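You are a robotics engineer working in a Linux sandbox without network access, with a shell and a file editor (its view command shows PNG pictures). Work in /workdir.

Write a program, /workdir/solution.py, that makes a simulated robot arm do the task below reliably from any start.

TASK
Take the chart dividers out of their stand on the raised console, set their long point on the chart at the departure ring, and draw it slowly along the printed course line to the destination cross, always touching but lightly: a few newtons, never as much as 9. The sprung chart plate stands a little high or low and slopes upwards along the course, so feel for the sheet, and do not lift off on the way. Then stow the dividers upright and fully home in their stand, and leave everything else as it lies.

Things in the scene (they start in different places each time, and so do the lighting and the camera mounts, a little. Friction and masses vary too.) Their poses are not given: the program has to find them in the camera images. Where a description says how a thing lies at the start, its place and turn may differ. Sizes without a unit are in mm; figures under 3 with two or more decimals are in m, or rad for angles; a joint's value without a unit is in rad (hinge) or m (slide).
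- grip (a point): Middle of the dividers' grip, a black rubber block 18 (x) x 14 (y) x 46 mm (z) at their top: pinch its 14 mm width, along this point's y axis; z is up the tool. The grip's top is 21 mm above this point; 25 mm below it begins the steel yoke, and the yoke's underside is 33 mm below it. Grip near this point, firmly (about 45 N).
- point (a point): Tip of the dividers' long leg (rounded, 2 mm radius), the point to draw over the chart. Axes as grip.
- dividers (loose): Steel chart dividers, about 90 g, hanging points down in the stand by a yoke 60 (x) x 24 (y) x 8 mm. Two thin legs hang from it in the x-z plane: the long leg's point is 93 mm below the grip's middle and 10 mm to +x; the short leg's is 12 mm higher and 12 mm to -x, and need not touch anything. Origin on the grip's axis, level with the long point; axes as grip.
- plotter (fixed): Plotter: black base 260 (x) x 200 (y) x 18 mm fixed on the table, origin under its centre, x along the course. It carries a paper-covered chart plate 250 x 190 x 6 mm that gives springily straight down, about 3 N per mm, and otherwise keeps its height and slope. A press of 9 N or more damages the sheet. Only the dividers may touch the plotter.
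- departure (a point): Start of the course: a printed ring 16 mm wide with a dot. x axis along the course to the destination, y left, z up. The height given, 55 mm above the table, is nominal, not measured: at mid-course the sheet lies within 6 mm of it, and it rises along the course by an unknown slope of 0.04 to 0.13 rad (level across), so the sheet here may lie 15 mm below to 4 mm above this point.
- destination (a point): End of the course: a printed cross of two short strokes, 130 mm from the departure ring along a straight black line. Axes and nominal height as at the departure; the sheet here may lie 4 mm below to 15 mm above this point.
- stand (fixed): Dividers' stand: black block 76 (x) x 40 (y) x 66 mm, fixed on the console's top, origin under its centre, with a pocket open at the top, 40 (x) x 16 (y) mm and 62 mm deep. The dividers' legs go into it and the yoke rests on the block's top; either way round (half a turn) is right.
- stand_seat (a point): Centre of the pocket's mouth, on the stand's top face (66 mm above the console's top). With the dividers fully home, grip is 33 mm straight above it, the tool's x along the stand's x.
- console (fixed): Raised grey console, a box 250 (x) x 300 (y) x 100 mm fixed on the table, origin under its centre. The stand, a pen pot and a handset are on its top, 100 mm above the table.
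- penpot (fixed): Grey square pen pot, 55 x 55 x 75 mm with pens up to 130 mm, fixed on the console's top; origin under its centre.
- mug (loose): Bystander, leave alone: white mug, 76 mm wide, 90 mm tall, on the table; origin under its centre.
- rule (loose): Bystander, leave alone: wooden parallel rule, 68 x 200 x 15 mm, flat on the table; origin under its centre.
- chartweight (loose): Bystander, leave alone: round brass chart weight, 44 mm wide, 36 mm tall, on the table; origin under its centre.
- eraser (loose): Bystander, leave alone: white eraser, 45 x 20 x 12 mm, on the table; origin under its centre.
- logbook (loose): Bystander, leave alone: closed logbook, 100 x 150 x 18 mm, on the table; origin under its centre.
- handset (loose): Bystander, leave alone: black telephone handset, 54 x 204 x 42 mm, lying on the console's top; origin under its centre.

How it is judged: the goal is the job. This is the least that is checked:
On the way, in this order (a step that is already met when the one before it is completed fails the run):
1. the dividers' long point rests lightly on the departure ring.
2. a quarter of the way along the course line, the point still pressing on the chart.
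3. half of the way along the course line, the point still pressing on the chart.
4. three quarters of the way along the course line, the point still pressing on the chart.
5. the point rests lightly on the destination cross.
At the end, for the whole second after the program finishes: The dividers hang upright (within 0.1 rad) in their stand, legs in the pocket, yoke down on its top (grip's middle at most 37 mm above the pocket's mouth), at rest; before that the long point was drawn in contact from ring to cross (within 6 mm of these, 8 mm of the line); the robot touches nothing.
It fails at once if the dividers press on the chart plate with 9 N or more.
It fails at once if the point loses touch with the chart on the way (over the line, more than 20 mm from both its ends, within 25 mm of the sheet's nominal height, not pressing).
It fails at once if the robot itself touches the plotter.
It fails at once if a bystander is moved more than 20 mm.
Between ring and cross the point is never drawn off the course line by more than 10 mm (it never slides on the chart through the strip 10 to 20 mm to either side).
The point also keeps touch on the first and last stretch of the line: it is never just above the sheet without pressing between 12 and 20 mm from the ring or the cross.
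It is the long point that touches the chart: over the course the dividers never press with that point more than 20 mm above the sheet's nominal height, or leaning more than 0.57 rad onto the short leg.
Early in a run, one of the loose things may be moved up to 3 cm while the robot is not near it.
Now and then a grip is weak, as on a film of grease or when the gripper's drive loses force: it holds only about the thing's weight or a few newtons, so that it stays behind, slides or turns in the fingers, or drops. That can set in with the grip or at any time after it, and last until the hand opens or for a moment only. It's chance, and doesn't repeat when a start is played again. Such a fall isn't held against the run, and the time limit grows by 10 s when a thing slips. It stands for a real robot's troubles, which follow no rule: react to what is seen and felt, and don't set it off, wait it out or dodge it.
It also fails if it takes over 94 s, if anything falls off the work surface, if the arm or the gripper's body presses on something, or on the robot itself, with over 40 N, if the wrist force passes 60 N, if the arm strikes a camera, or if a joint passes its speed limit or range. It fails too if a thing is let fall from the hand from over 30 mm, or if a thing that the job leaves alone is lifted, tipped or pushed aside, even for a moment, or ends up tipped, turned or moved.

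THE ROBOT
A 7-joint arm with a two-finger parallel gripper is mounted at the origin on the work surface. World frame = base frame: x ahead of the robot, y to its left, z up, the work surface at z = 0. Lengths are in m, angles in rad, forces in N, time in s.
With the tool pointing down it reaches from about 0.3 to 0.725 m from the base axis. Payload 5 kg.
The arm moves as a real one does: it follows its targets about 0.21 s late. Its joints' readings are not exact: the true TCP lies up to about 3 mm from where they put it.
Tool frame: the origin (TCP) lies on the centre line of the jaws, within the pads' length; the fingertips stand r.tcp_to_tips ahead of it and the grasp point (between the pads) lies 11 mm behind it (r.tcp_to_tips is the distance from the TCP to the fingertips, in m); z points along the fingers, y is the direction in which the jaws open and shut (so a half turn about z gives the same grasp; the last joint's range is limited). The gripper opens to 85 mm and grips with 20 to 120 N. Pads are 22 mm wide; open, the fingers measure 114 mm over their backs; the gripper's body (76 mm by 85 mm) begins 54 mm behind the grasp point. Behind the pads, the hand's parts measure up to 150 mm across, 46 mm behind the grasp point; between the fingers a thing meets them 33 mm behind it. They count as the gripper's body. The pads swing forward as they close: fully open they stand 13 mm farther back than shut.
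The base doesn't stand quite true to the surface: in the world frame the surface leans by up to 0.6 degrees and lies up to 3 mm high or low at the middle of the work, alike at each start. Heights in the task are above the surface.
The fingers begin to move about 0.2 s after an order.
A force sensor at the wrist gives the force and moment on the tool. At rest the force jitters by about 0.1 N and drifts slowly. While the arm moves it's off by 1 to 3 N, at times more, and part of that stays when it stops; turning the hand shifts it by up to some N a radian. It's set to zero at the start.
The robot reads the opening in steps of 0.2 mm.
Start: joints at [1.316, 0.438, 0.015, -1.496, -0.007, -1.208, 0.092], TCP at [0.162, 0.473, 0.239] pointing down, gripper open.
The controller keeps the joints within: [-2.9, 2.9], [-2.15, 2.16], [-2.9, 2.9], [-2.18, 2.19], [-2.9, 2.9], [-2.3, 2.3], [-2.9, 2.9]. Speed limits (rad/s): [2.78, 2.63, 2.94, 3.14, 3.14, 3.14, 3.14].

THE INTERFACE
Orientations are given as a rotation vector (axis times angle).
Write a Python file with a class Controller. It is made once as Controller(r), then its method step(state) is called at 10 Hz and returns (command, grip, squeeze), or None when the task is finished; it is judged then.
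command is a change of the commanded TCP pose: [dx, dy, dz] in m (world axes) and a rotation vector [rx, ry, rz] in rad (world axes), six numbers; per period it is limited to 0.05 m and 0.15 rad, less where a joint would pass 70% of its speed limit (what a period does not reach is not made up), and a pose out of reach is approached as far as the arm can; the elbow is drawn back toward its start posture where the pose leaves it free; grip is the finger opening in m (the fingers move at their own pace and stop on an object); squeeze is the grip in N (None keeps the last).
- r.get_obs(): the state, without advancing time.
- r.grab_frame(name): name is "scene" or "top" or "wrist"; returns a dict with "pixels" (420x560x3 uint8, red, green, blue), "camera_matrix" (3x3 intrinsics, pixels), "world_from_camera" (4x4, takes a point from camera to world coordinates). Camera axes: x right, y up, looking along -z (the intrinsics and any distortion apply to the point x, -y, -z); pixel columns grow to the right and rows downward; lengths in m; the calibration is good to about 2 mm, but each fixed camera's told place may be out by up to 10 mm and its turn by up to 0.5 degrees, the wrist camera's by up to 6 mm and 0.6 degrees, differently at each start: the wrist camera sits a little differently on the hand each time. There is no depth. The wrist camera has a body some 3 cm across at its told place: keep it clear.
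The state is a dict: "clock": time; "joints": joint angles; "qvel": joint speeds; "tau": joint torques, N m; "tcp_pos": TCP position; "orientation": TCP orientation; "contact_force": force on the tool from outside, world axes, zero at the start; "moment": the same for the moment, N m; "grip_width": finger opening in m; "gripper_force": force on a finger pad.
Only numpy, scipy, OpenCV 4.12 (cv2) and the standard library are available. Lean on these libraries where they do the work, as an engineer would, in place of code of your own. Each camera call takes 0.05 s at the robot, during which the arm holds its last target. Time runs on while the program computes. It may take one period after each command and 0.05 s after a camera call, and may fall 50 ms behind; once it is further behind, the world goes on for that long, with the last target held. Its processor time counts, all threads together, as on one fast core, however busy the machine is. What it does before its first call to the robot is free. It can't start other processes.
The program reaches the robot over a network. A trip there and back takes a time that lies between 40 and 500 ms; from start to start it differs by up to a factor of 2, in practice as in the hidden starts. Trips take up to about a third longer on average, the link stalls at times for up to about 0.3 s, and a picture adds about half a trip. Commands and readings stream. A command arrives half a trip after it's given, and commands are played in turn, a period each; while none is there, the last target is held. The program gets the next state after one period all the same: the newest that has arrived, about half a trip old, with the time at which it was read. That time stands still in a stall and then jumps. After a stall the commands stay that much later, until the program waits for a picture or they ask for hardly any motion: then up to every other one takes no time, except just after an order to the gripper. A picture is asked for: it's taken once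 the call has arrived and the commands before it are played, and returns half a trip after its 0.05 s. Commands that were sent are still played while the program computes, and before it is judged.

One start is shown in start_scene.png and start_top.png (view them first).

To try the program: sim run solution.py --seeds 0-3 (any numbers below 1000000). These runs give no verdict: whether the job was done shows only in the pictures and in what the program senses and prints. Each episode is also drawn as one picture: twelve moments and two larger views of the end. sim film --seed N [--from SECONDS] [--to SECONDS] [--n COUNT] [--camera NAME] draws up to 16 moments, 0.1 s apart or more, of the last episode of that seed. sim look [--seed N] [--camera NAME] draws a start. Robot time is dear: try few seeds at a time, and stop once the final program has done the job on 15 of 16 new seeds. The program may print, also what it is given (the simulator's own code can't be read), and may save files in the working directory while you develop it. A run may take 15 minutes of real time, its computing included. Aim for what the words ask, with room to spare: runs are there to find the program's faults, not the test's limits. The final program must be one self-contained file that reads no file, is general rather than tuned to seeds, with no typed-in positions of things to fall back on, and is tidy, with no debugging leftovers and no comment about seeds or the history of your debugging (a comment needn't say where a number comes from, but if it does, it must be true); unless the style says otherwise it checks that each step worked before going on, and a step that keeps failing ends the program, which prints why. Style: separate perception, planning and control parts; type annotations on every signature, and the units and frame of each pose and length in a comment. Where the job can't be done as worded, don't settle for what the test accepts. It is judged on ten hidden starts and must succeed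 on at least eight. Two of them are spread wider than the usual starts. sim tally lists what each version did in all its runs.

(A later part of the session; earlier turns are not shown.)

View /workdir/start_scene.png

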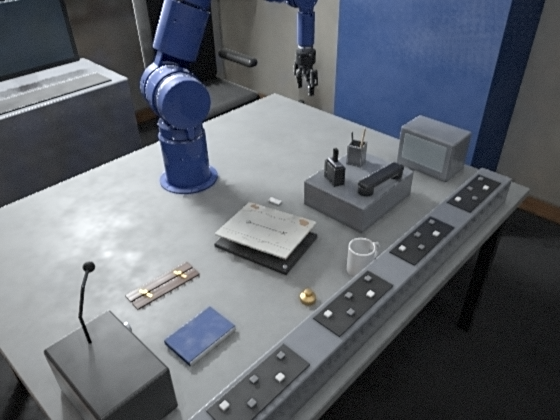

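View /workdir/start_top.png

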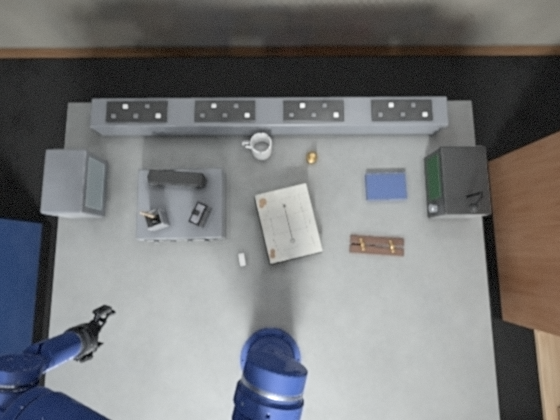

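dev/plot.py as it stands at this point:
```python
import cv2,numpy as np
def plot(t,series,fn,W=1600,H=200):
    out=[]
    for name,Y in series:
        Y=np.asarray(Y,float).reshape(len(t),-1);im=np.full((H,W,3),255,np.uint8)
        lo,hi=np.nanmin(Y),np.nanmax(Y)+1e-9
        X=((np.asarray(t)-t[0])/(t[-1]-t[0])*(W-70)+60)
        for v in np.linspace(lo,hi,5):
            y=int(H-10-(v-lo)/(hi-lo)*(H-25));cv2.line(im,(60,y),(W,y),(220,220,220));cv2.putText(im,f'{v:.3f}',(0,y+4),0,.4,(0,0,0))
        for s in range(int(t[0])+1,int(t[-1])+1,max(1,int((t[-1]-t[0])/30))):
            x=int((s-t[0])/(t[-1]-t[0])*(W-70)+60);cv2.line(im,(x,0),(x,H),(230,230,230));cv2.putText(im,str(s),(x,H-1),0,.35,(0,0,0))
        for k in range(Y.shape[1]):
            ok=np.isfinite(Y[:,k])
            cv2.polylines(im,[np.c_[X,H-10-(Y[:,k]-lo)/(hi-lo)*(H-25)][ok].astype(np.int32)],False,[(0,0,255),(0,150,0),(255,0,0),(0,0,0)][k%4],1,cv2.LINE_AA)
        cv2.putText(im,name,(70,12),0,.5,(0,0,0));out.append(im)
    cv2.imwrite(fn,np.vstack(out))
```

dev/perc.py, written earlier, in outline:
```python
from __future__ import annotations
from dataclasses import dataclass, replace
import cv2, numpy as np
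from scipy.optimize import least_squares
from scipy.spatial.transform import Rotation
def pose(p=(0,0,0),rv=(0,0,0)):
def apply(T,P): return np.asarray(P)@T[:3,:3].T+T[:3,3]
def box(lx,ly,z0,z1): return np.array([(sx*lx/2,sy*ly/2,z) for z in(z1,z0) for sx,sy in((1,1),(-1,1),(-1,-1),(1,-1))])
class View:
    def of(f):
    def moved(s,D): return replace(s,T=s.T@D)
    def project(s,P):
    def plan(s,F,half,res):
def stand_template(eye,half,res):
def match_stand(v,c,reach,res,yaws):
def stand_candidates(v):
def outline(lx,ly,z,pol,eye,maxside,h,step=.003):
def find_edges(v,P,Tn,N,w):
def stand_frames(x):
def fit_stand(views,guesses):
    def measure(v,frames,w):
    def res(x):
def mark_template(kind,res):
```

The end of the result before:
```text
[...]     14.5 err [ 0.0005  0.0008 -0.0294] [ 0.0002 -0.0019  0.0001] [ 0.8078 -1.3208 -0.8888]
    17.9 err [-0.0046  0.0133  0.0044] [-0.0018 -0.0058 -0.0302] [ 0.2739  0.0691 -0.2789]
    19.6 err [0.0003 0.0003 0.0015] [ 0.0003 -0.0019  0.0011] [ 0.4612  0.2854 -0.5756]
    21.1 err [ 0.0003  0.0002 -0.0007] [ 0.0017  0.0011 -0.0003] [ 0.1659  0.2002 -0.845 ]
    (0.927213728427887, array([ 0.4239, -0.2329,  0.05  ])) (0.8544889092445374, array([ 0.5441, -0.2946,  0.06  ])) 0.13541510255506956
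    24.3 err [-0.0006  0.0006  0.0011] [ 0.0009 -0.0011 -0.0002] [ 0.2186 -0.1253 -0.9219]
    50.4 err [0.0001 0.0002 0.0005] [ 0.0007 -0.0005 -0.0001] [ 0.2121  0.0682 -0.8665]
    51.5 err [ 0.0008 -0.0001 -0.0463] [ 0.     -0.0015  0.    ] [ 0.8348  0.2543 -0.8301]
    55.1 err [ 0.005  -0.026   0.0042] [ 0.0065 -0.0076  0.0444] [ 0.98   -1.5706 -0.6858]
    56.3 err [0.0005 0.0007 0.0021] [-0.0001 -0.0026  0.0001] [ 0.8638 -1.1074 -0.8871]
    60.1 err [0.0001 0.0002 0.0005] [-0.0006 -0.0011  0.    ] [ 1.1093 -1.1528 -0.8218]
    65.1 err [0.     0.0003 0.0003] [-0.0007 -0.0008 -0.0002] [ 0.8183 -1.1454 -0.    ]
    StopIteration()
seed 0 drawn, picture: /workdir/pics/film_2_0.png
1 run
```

```bash
cd /workdir; python3 -c "
import sys;sys.path.insert(0,'dev')
from plot import *;import pickle
fr,log=pickle.load(open('dev/p2.pkl','rb'));log=log[1:]
print([(i,n,round(s['clock'],1)) for i,(n,f,s) in enumerate(fr)])
W=[f['pixels'][...,::-1] for n,f,s in fr if n=='wrist'];print(len(W));W+=[W[0]*0]*(15-len(W))
cv2.imwrite('m.png',np.vstack([np.hstack(W[i*3:i*3+3]) for i in range(5)]))
log=[l for l in log if 23<l[0]['clock']<49.5]
g=lambda k:np.array([s[k] for s,p in log])
plot(g('clock'),[('z',np.c_[g('tcp_pos')[:,2],[p[2] for s,p in log]]),('F',g('contact_force')),('M',g('moment')),('err',(g('tcp_pos')-np.array([p for s,p in log])).clip(-.004,.004)*1000)],'m2.png',H=250)
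sys.path.insert(0,'dev');from perc import *
o=[]
for n,f,s in fr[2:]:
  if n=='scene':
    u,v=View.of(f).project(s['tcp_pos']-[0,0,.04]).astype(int);o.append(cv2.resize(f['pixels'][v-35:v+35,u-25:u+25,::-1],None,fx=9,fy=9,interpolation=cv2.INTER_CUBIC))
cv2.imwrite('m3.png',np.hstack(o))
"
```

View /workdir/m.png

View /workdir/m2.png

View /workdir/m3.png

```text
[(0, 'top', 0.1), (1, 'scene', 0.2), (2, 'wrist', 3.2), (3, 'wrist', 6.3), (4, 'wrist', 7.6), (5, 'wrist', 10.0), (6, 'wrist', 11.4), (7, 'wrist', 13.8), (8, 'scene', 13.9), (9, 'wrist', 19.8), (10, 'scene', 19.9), (11, 'wrist', 21.3), (12, 'scene', 21.4), (13, 'wrist', 24.6), (14, 'wrist', 34.0), (15, 'scene', 34.1), (16, 'wrist', 40.9), (17, 'wrist', 48.6), (18, 'wrist', 56.6), (19, 'wrist', 65.2)]
14
```

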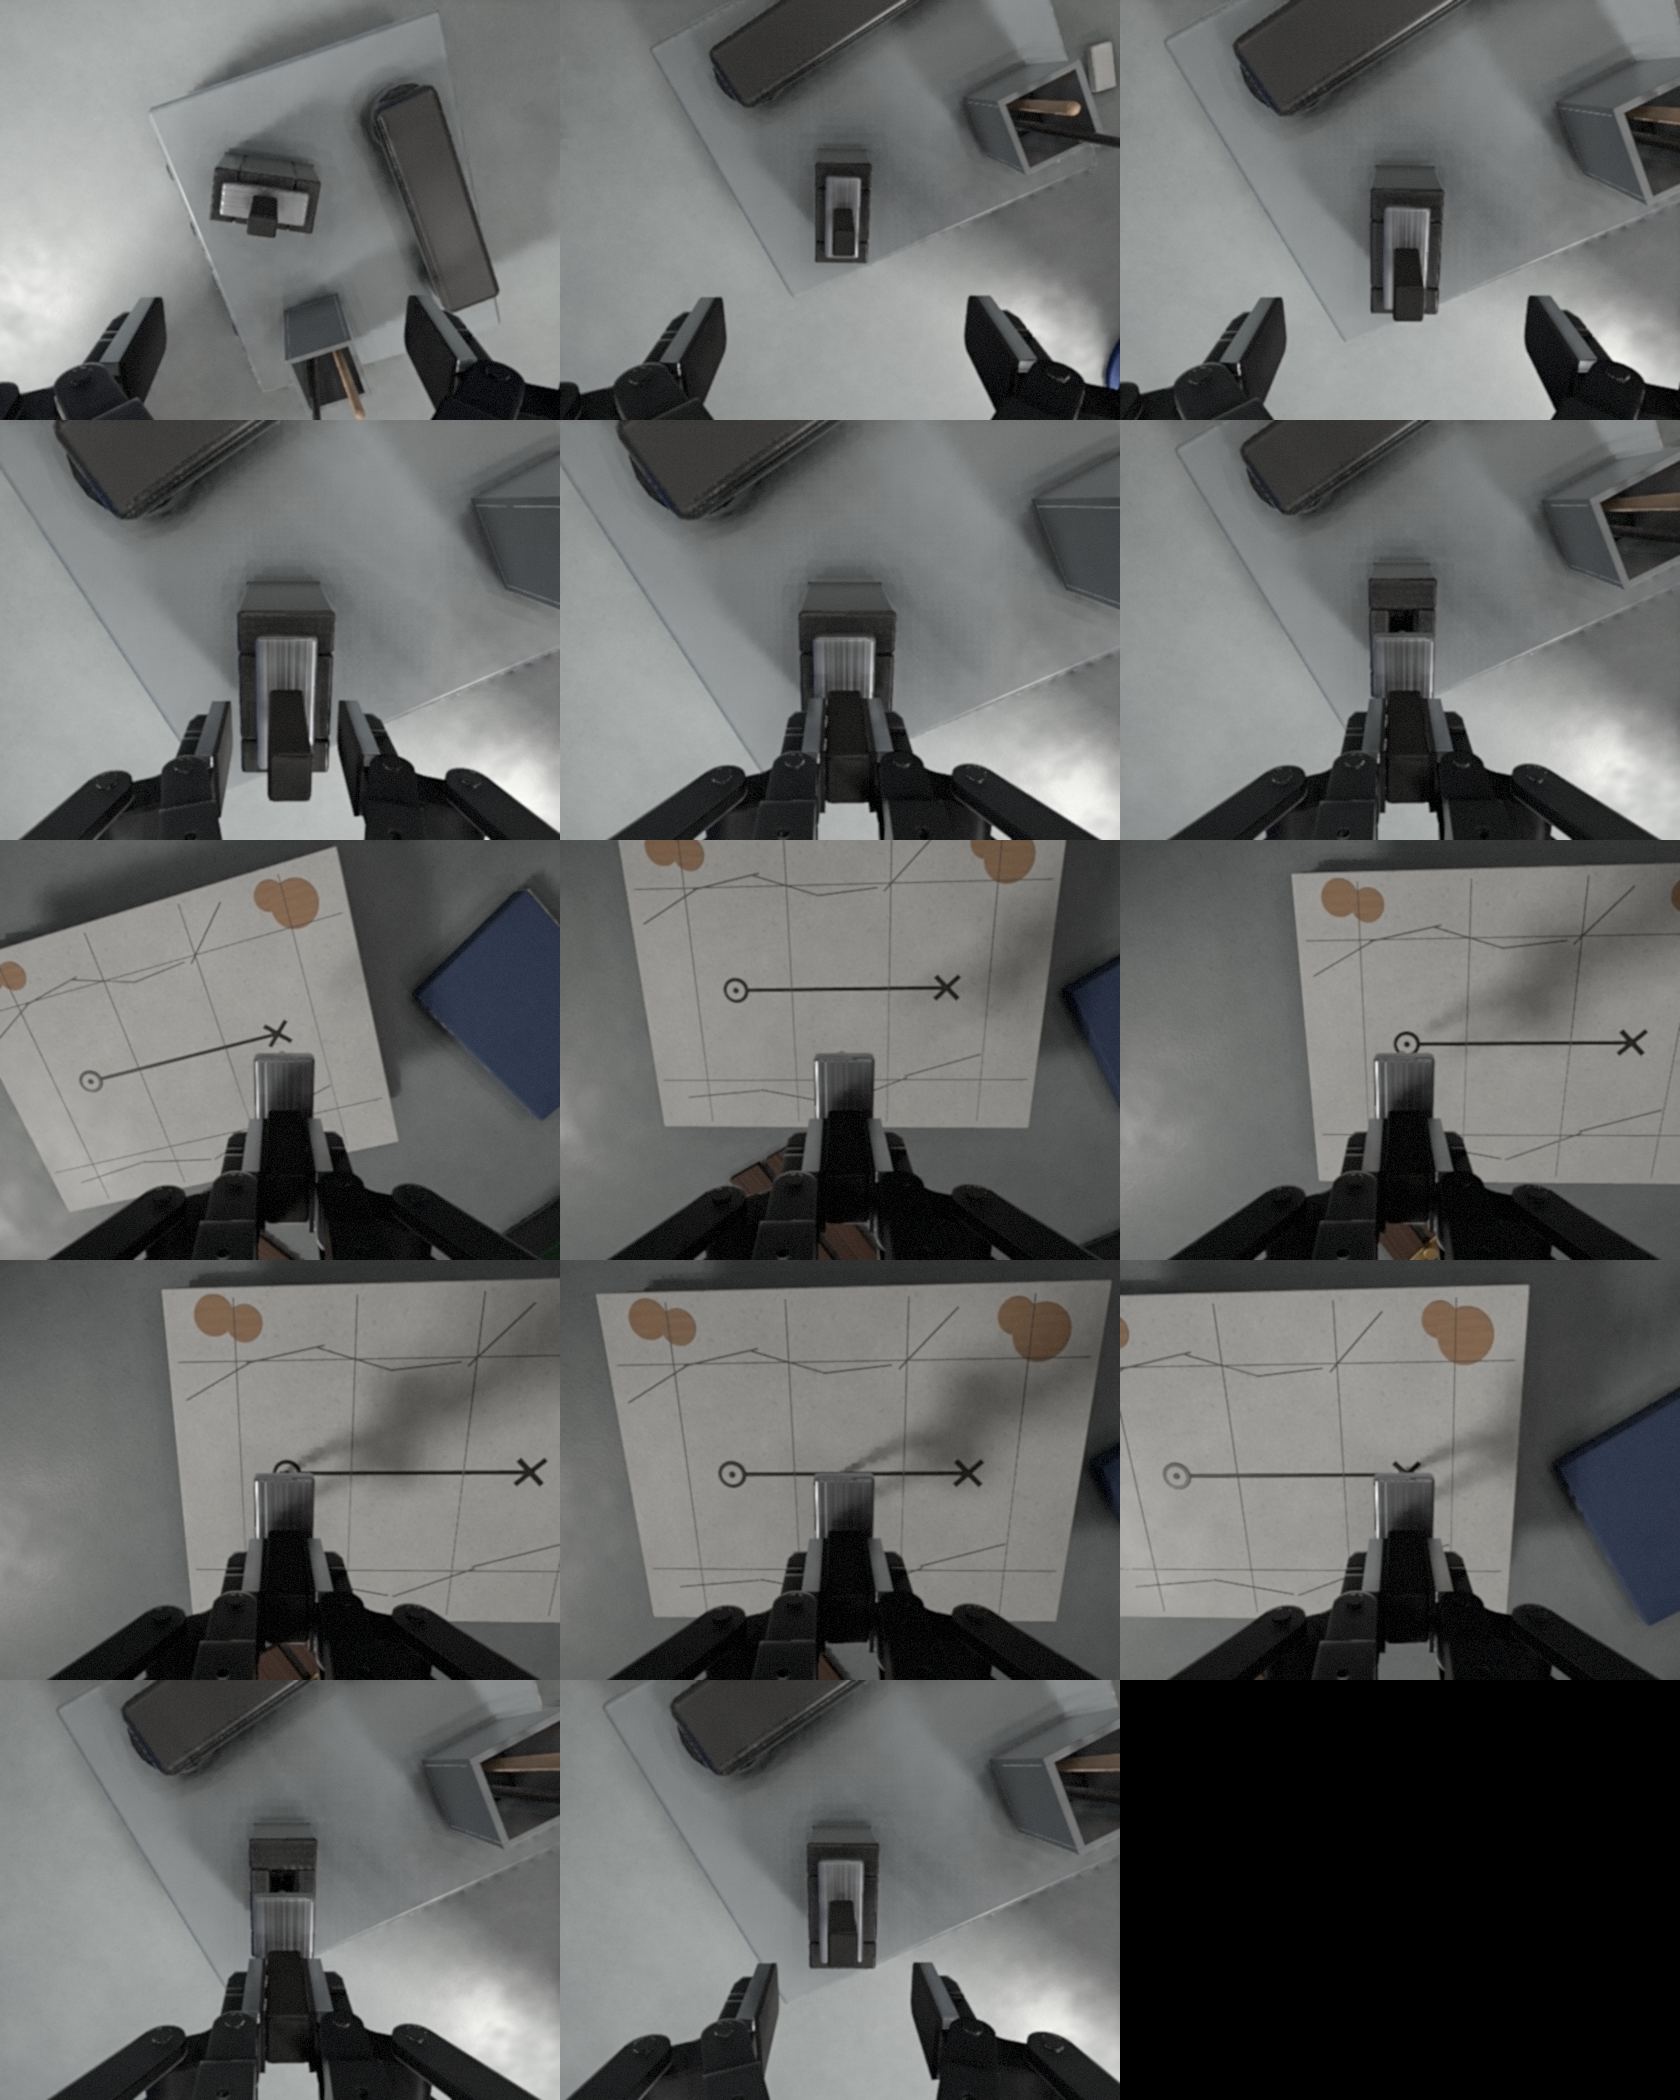

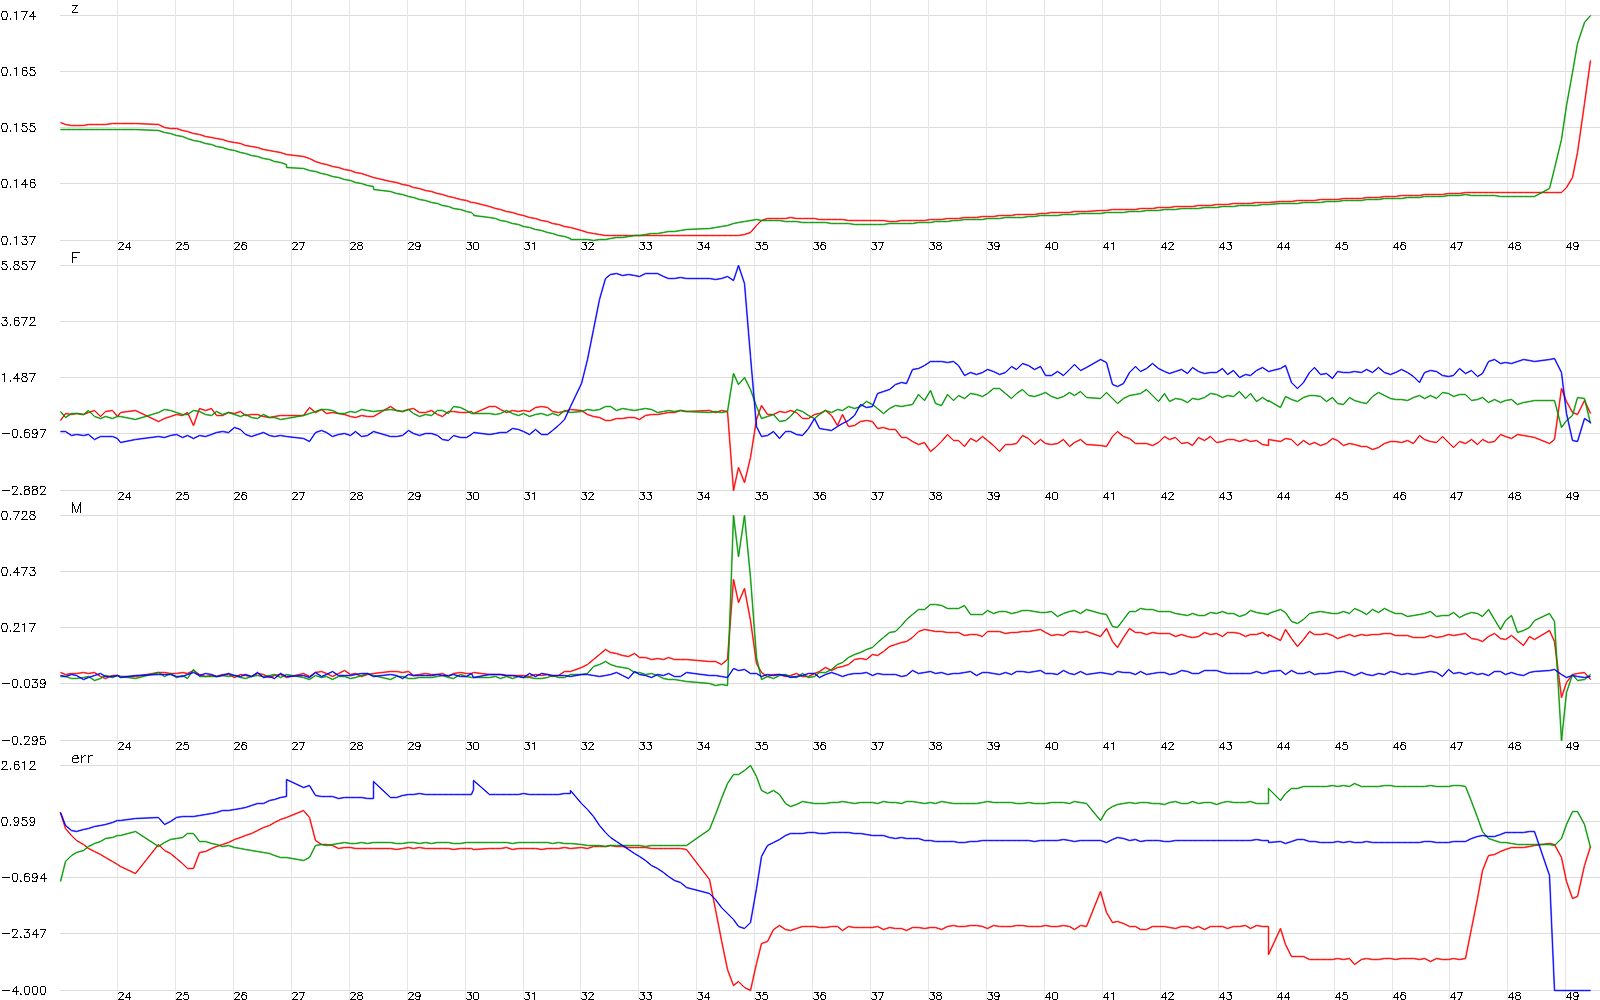

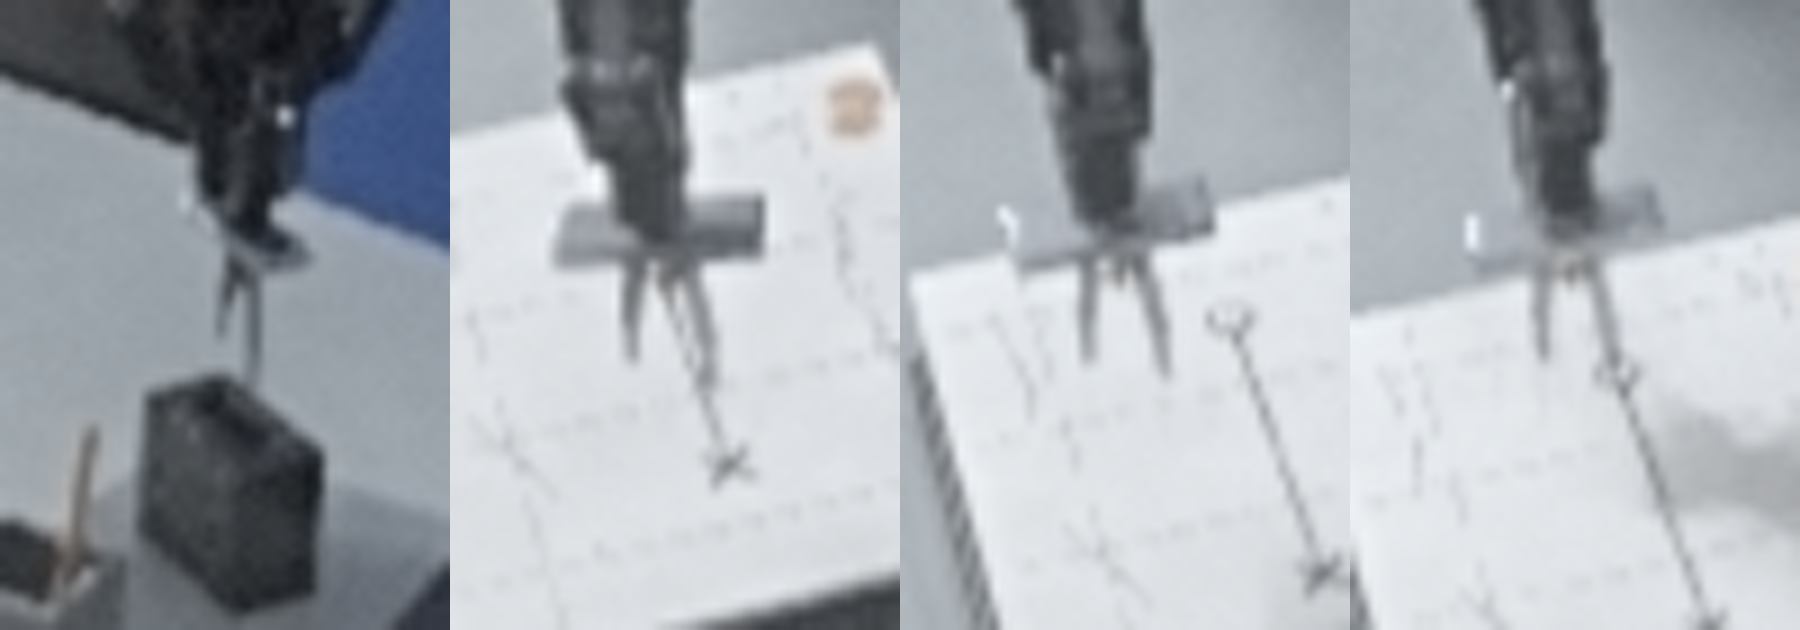

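```bash
cd /workdir; python3 -c "
import sys;sys.path.insert(0,'dev')
from plot import *;import pickle
fr,log0=pickle.load(open('dev/p2.pkl','rb'));log0=log0[1:]
log=[l for l in log0 if 22.5<l[0]['clock']<37]
g=lambda k:np.array([s[k] for s,p in log])
t=g('clock');q=g('joints');tau=g('tau')
plot(t,[('dq 2 4 6',(q-q[-30])[:,[1,3,5]].clip(-.01,.01)*1000),('qvel 2 4 6',g('qvel')[:,[1,3,5]]),('tau 2 4 6',(tau-tau[0])[:,[1,3,5]]),('dq 1 3 5 7',(q-q[0])[:,[0,2,4,6]]*1000),('tau 1 3 5 7',(tau-tau[0])[:,[0,2,4,6]]),('F',g('contact_force'))],'m2.png',H=220)
np.set_printoptions(precision=2,suppress=True,linewidth=200)
for s,p in log0:
  if 31<s['clock']<35.5 or 59.5<s['clock']<63.5:print(round(s['clock'],2),(s['tcp_pos']-p)*1000,round(s['tcp_pos'][2]*1000,2),s['contact_force'],s['moment']*10,round(s['gripper_force'],1),round(s['grip_width']*1000,1))
print(np.unique(np.round(np.diff([s['clock'] for s,p in log0]),2),return_counts=True))
"
```

View /workdir/m2.png

```text
31.01 [0.16 0.33 1.76] 140.76 [ 0.22  0.09 -0.6 ] [-0.03 -0.11 -0.12] 43.8 13.4
31.12 [0.15 0.33 1.74] 140.49 [ 0.17 -0.04 -0.71] [-0.05 -0.1   0.09] 43.8 13.4
31.22 [0.16 0.32 1.75] 140.25 [ 0.32  0.05 -0.52] [ 0.02 -0.16 -0.07] 43.8 13.4
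31.32 [0.14 0.32 1.74] 139.99 [ 0.36  0.08 -0.73] [-0.   -0.17  0.07] 43.8 13.4
31.42 [0.16 0.33 1.74] 139.74 [ 0.32  0.02 -0.74] [ 0.02 -0.11  0.04] 43.8 13.4
31.52 [0.15 0.3  1.74] 139.49 [ 0.18  0.08 -0.58] [-0.05 -0.04 -0.02] 43.8 13.4
31.62 [0.17 0.33 1.75] 139.25 [ 0.12  0.   -0.38] [ 0.   -0.09 -0.01] 43.8 13.4
31.72 [0.19 0.31 1.77] 139.02 [ 0.17  0.19 -0.14] [ 0.15 -0.09 -0.01] 43.8 13.4
31.82 [0.17 0.3  1.77] 138.77 [0.25 0.14 0.34] [ 0.18  0.02 -0.08] 43.8 13.4
31.82 [0.17 0.3  1.86] 138.77 [0.25 0.14 0.34] [ 0.18  0.02 -0.08] 43.8 13.4
32.02 [0.19 0.28 1.47] 138.29 [0.2  0.17 1.26] [0.36 0.01 0.03] 43.9 13.4
32.12 [0.16 0.26 1.29] 138.06 [0.06 0.23 2.17] [0.51 0.06 0.03] 44.1 13.4
32.22 [0.23 0.26 1.11] 137.86 [-0.02  0.22  3.35] [ 0.72  0.39 -0.03] 44.2 13.4
32.32 [0.21 0.25 0.85] 137.63 [-0.06  0.25  4.5 ] [ 0.92  0.5  -0.04] 44.4 13.4
32.42 [0.21 0.22 0.64] 137.49 [-0.2   0.37  5.35] [ 1.18  0.61 -0.02] 44.5 13.4
32.52 [0.23 0.23 0.48] 137.45 [-0.19  0.36  5.5 ] [1.04 0.47 0.04] 44.5 13.4
32.62 [0.22 0.25 0.37] 137.45 [-0.09  0.22  5.51] [0.96 0.4  0.12] 44.5 13.4
32.72 [0.2  0.25 0.25] 137.45 [-0.12  0.27  5.46] [ 0.9   0.34 -0.03] 44.5 13.4
32.82 [0.19 0.24 0.14] 137.45 [-0.05  0.26  5.49] [ 0.86  0.3  -0.13] 44.5 13.4
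32.92 [0.18 0.25 0.01] 137.44 [-0.07  0.19  5.44] [0.97 0.11 0.14] 44.5 13.4
33.02 [ 0.19  0.24 -0.07] 137.47 [-0.12  0.23  5.41] [0.82 0.11 0.04] 44.5 13.4
33.12 [ 0.18  0.23 -0.2 ] 137.45 [0.01 0.27 5.51] [0.8  0.03 0.  ] 44.5 13.4
33.22 [ 0.16  0.26 -0.33] 137.44 [0.04 0.24 5.52] [ 0.7   0.09 -0.1 ] 44.5 13.4
33.32 [ 0.17  0.24 -0.43] 137.46 [0.04 0.13 5.51] [ 0.77 -0.02  0.03] 44.5 13.4
33.42 [ 0.14  0.26 -0.55] 137.45 [0.09 0.17 5.41] [ 0.72 -0.15 -0.01] 44.5 13.4
33.52 [ 0.15  0.25 -0.66] 137.46 [0.12 0.2  5.33] [ 0.79 -0.22  0.06] 44.5 13.4
33.62 [ 0.15  0.24 -0.77] 137.45 [0.11 0.18 5.32] [ 0.69 -0.19 -0.07] 44.5 13.4
33.72 [ 0.15  0.24 -0.86] 137.48 [0.22 0.21 5.37] [ 0.73 -0.24 -0.06] 44.5 13.4
33.82 [ 0.14  0.25 -0.98] 137.46 [0.18 0.17 5.35] [ 0.73 -0.28  0.12] 44.5 13.4
34.23 [-0.75  0.71 -1.18] 137.46 [0.21 0.12 5.35] [ 0.63 -0.38 -0.02] 44.5 13.4
34.33 [-1.63  1.16 -1.35] 137.48 [0.14 0.17 5.31] [ 0.62 -0.46 -0.01] 44.5 13.4
34.42 [-2.54  1.63 -1.56] 137.46 [0.2  0.12 5.32] [ 0.48 -0.44 -0.05] 44.5 13.4
34.52 [-3.41  2.08 -1.74] 137.48 [0.18 0.15 5.4 ] [ 0.7  -0.48 -0.1 ] 44.5 13.4
34.62 [-3.87  2.32 -1.92] 137.49 [-2.88  1.63  5.26] [4.35 7.28 0.31] 44.5 13.4
34.73 [-3.76  2.32 -2.12] 137.48 [-2.01  1.23  5.86] [3.3  5.38 0.2 ] 44.6 13.4
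34.83 [-3.91  2.45 -2.2 ] 137.62 [-2.61  1.48  5.15] [3.94 7.26 0.27] 44.5 13.4
34.92 [-4.1   2.61 -2.03] 137.98 [-1.61  1.04  2.31] [2.5  4.42 0.05] 44.2 13.4
35.02 [-3.21  2.27 -1.02] 139.06 [-0.15  0.35 -0.41] [0.54 0.82 0.07] 43.9 13.4
35.12 [-2.64  1.85 -0.09] 139.95 [ 0.4  -0.1  -0.81] [ 0.11 -0.2  -0.05] 43.8 13.4
35.23 [-2.57  1.77  0.24] 140.24 [ 0.03 -0.03 -0.75] [-0.05 -0.05  0.04] 43.8 13.4
35.33 [-2.22  1.85  0.33] 140.28 [ 0.04  0.06 -0.62] [ 0.05 -0.17 -0.02] 43.8 13.4
35.42 [-2.11  1.75  0.43] 140.33 [ 0.16 -0.23 -0.86] [ 0.02 -0.03  0.05] 43.8 13.4
59.58 [0.13 0.29 1.41] 192.43 [ 0.88 -1.05 -0.57] [-0.3  -0.3  -0.18] 43.8 13.4
59.68 [0.14 0.32 0.93] 191.94 [ 1.02 -0.87 -0.75] [-0.26 -0.31 -0.2 ] 43.8 13.4
59.78 [0.16 0.34 0.71] 191.73 [ 0.9  -0.97 -0.74] [-0.36 -0.4  -0.09] 43.8 13.4
59.88 [0.16 0.32 0.62] 191.64 [ 1.02 -1.05 -0.71] [-0.5 -0.3 -0.1] 43.8 13.4
59.98 [0.12 0.26 0.56] 191.58 [ 1.01 -1.06 -0.72] [-0.31 -0.33 -0.1 ] 43.8 13.4
60.08 [0.05 0.24 0.49] 191.51 [ 1.11 -1.15 -0.82] [-0.42 -0.39 -0.18] 43.8 13.4
60.18 [-0.01  0.15  0.69] 191.41 [ 1.03 -1.05 -0.89] [-0.41 -0.39 -0.24] 43.8 13.4
60.28 [-0.08  0.1   0.9 ] 191.32 [ 0.94 -0.97 -0.64] [-0.37 -0.38 -0.1 ] 43.8 13.4
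60.38 [-0.13  0.04  1.09] 191.2 [ 0.92 -0.95 -0.92] [-0.38 -0.36 -0.04] 43.8 13.4
60.48 [-0.14  0.    1.18] 191.0 [ 0.48 -1.27 -0.98] [-0.6  -0.02 -0.22] 43.8 13.4
60.58 [0.24 0.41 1.28] 190.79 [ 0.92 -1.21 -0.9 ] [-0.47 -0.33 -0.12] 43.8 13.4
60.68 [0.28 0.46 1.33] 190.55 [ 0.97 -1.31 -0.69] [-0.44 -0.23 -0.17] 43.8 13.4
60.78 [0.34 0.53 1.42] 190.34 [ 1.07 -1.32 -0.77] [-0.39 -0.48 -0.1 ] 43.8 13.4
60.88 [0.44 0.64 1.52] 190.14 [ 1.02 -1.37 -0.71] [-0.41 -0.18 -0.08] 43.8 13.4
60.98 [0.53 0.73 1.61] 189.93 [ 1.22 -1.35 -0.53] [-0.42 -0.29 -0.18] 43.8 13.4
61.08 [0.26 0.46 1.4 ] 189.42 [ 0.88 -1.42 -0.85] [-0.43 -0.4  -0.09] 43.8 13.4
61.18 [0.06 0.2  1.2 ] 188.91 [ 0.8  -1.28 -0.73] [-0.41 -0.23 -0.09] 43.8 13.4
61.28 [0.13 0.31 1.25] 188.67 [ 0.99 -1.19 -0.69] [-0.41 -0.36 -0.06] 43.8 13.4
61.38 [0.17 0.32 1.29] 188.41 [ 0.87 -1.12 -0.56] [-0.41 -0.26 -0.13] 43.8 13.4
61.48 [0.14 0.34 1.28] 188.1 [ 0.89 -1.06 -0.57] [-0.37 -0.28 -0.18] 43.8 13.4
61.58 [0.14 0.32 1.28] 187.8 [ 0.76 -1.03 -0.81] [-0.28 -0.33 -0.12] 43.8 13.4
61.68 [0.16 0.33 1.28] 187.5 [ 0.84 -1.03 -0.92] [-0.22 -0.25 -0.06] 43.8 13.4
61.78 [0.14 0.34 1.29] 187.2 [ 0.87 -0.89 -0.82] [-0.25 -0.28 -0.11] 43.8 13.4
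61.88 [0.18 0.34 1.33] 186.95 [ 0.97 -1.09  2.32] [-0.72  0.46 -0.22] 44.2 13.4
61.98 [0.19 0.32 1.27] 186.89 [-1.19 -0.99  7.93] [-1.01  4.58 -0.38] 44.9 13.4
62.08 [0.26 0.32 1.27] 186.89 [-1.83 -1.41 10.7 ] [-1.73  5.91 -0.17] 45.2 13.4
62.18 [0.3  0.35 1.27] 186.89 [-2.28 -1.33 12.37] [-1.59  6.94 -0.17] 45.4 13.4
62.28 [0.32 0.34 1.25] 186.87 [-2.5  -1.19 13.09] [-1.26  7.32 -0.21] 45.5 13.4
62.38 [0.32 0.34 1.25] 186.87 [-2.64 -1.04 13.82] [-0.75  7.62 -0.3 ] 45.6 13.4
62.48 [0.33 0.33 1.26] 186.88 [-1.7  -1.56 14.71] [-1.78  5.58 -0.02] 45.8 13.4
62.58 [0.31 0.33 1.25] 186.86 [-1.49 -1.34 14.84] [-1.62  5.34 -0.03] 45.8 13.4
62.68 [0.33 0.32 1.26] 186.88 [-1.56 -1.12 15.4 ] [-1.23  5.44 -0.19] 45.8 13.4
62.78 [0.41 0.44 1.11] 186.72 [ 1.06 -1.22  0.52] [-0.28 -0.4  -0.09] 0.0 18.0
62.88 [0.41 0.4  0.75] 186.36 [ 0.83 -0.96  0.01] [-0.3  -0.29 -0.18] 0.0 31.7
62.98 [0.31 0.35 0.46] 186.07 [ 0.78 -0.97  0.18] [-0.23 -0.22 -0.05] 0.0 47.8
63.08 [0.13 0.46 0.41] 186.03 [ 0.81 -0.96  0.33] [-0.27 -0.27 -0.07] 0.0 50.0
63.18 [0.14 0.43 0.42] 186.03 [ 0.85 -0.97  0.25] [-0.3  -0.28 -0.07] 0.0 50.0
63.28 [0.13 0.4  0.44] 186.06 [ 0.89 -0.96  0.3 ] [-0.5  -0.32 -0.04] 0.0 50.0
63.38 [ 0.14  0.35 -0.8 ] 186.04 [ 0.91 -0.97  0.29] [-0.36 -0.35 -0.13] 0.0 50.0
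63.48 [ 0.13  0.35 -4.19] 186.05 [ 0.78 -1.03  0.32] [-0.37 -0.39 -0.18] 0.0 50.0
(array([0.  , 0.01, 0.02, 0.03, 0.05, 0.06, 0.08, 0.09, 0.1 , 0.11, 0.12, 0.14, 0.15, 0.18, 0.19, 0.2 , 0.22, 0.23, 0.24, 0.25, 0.27, 0.29, 0.3 , 0.37, 0.38, 0.39, 0.41]), array([  7,   1,   1,   1,   2,   1,   1,  51, 476,  54,   1,   1,   1,   1,   1,   1,   1,   2,   2,   2,   1,   1,   2,   2,   1,   1,   2]))
```

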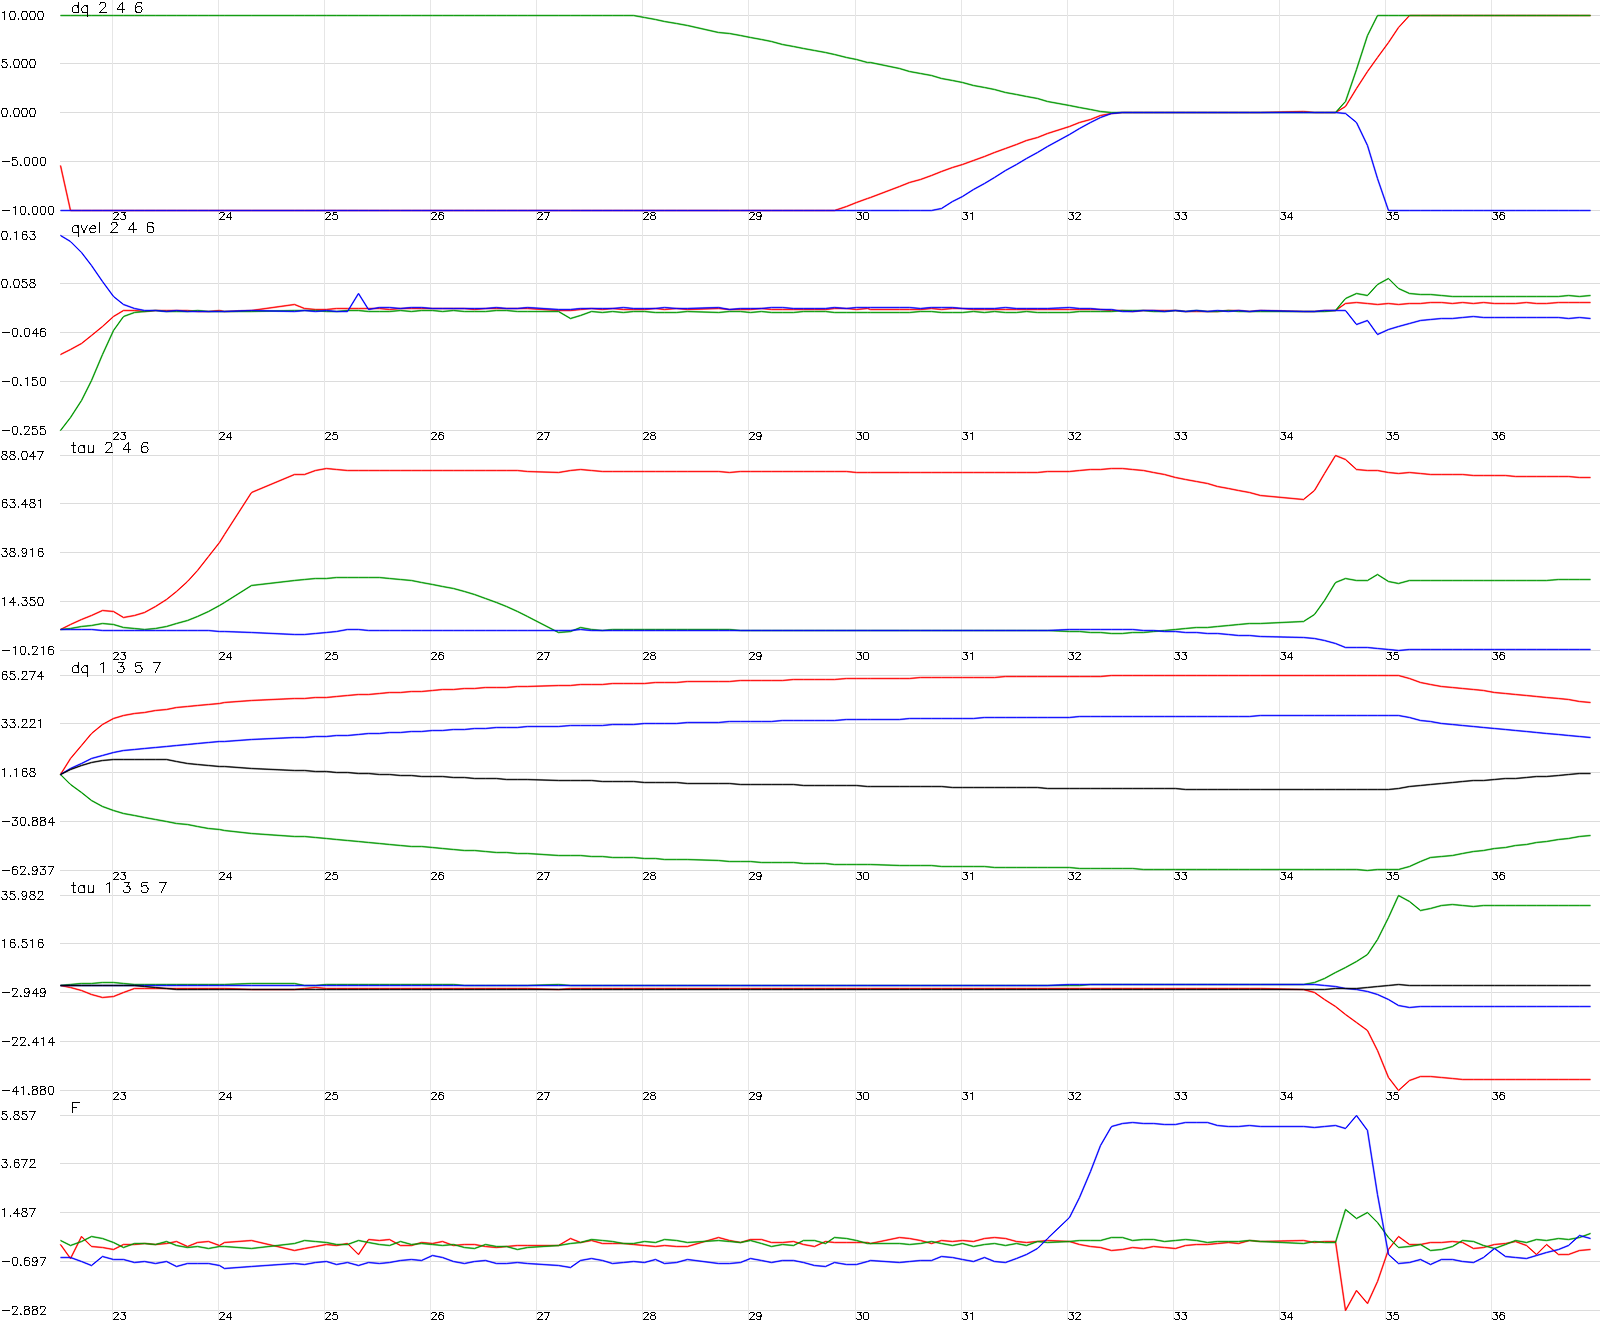

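```bash
cd /workdir; python3 -c "
import pickle,cv2,numpy as np
fr,log=pickle.load(open('dev/p2.pkl','rb'))
o=[cv2.resize((255*(fr[i][1]['pixels'][190:410,240:330,::-1]/255)**.6).astype(np.uint8),None,fx=5,fy=5,interpolation=cv2.INTER_CUBIC) for i in (6,7,9,11)]
cv2.imwrite('m.png',np.hstack(o))"
```

View /workdir/m.png

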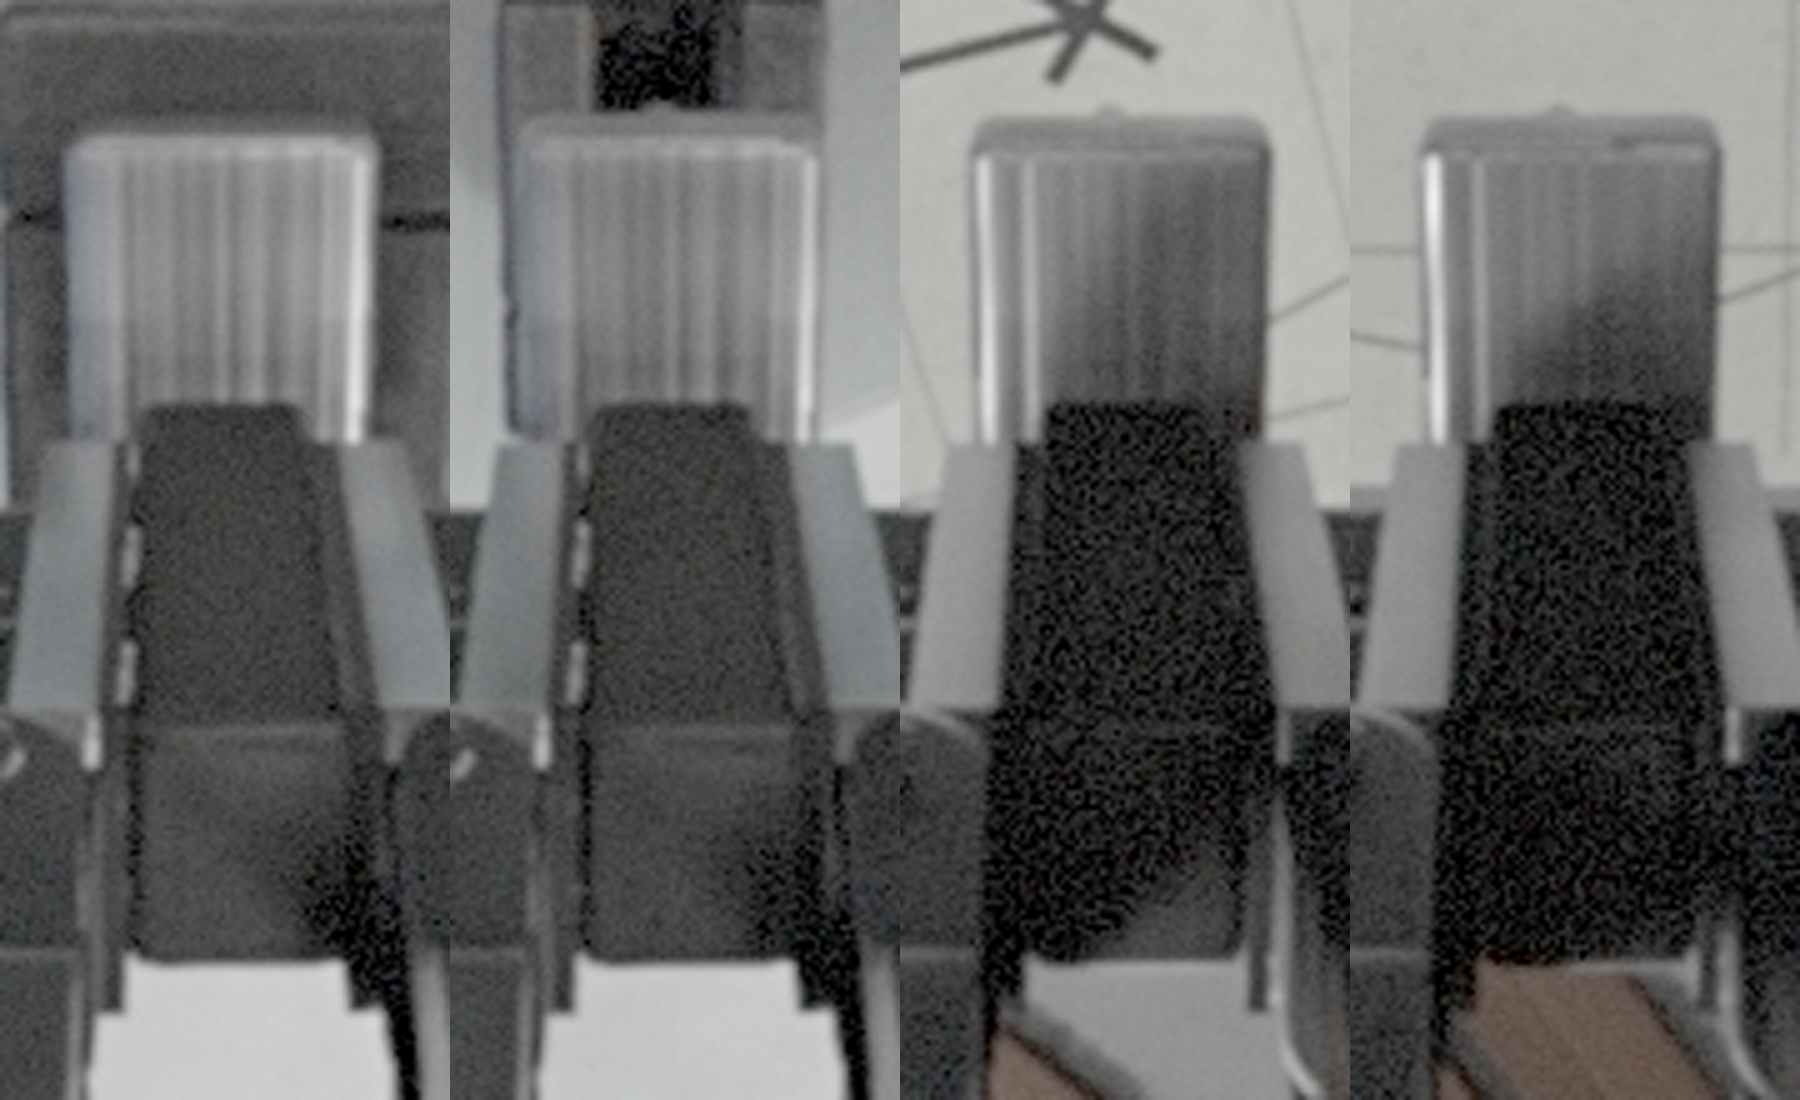

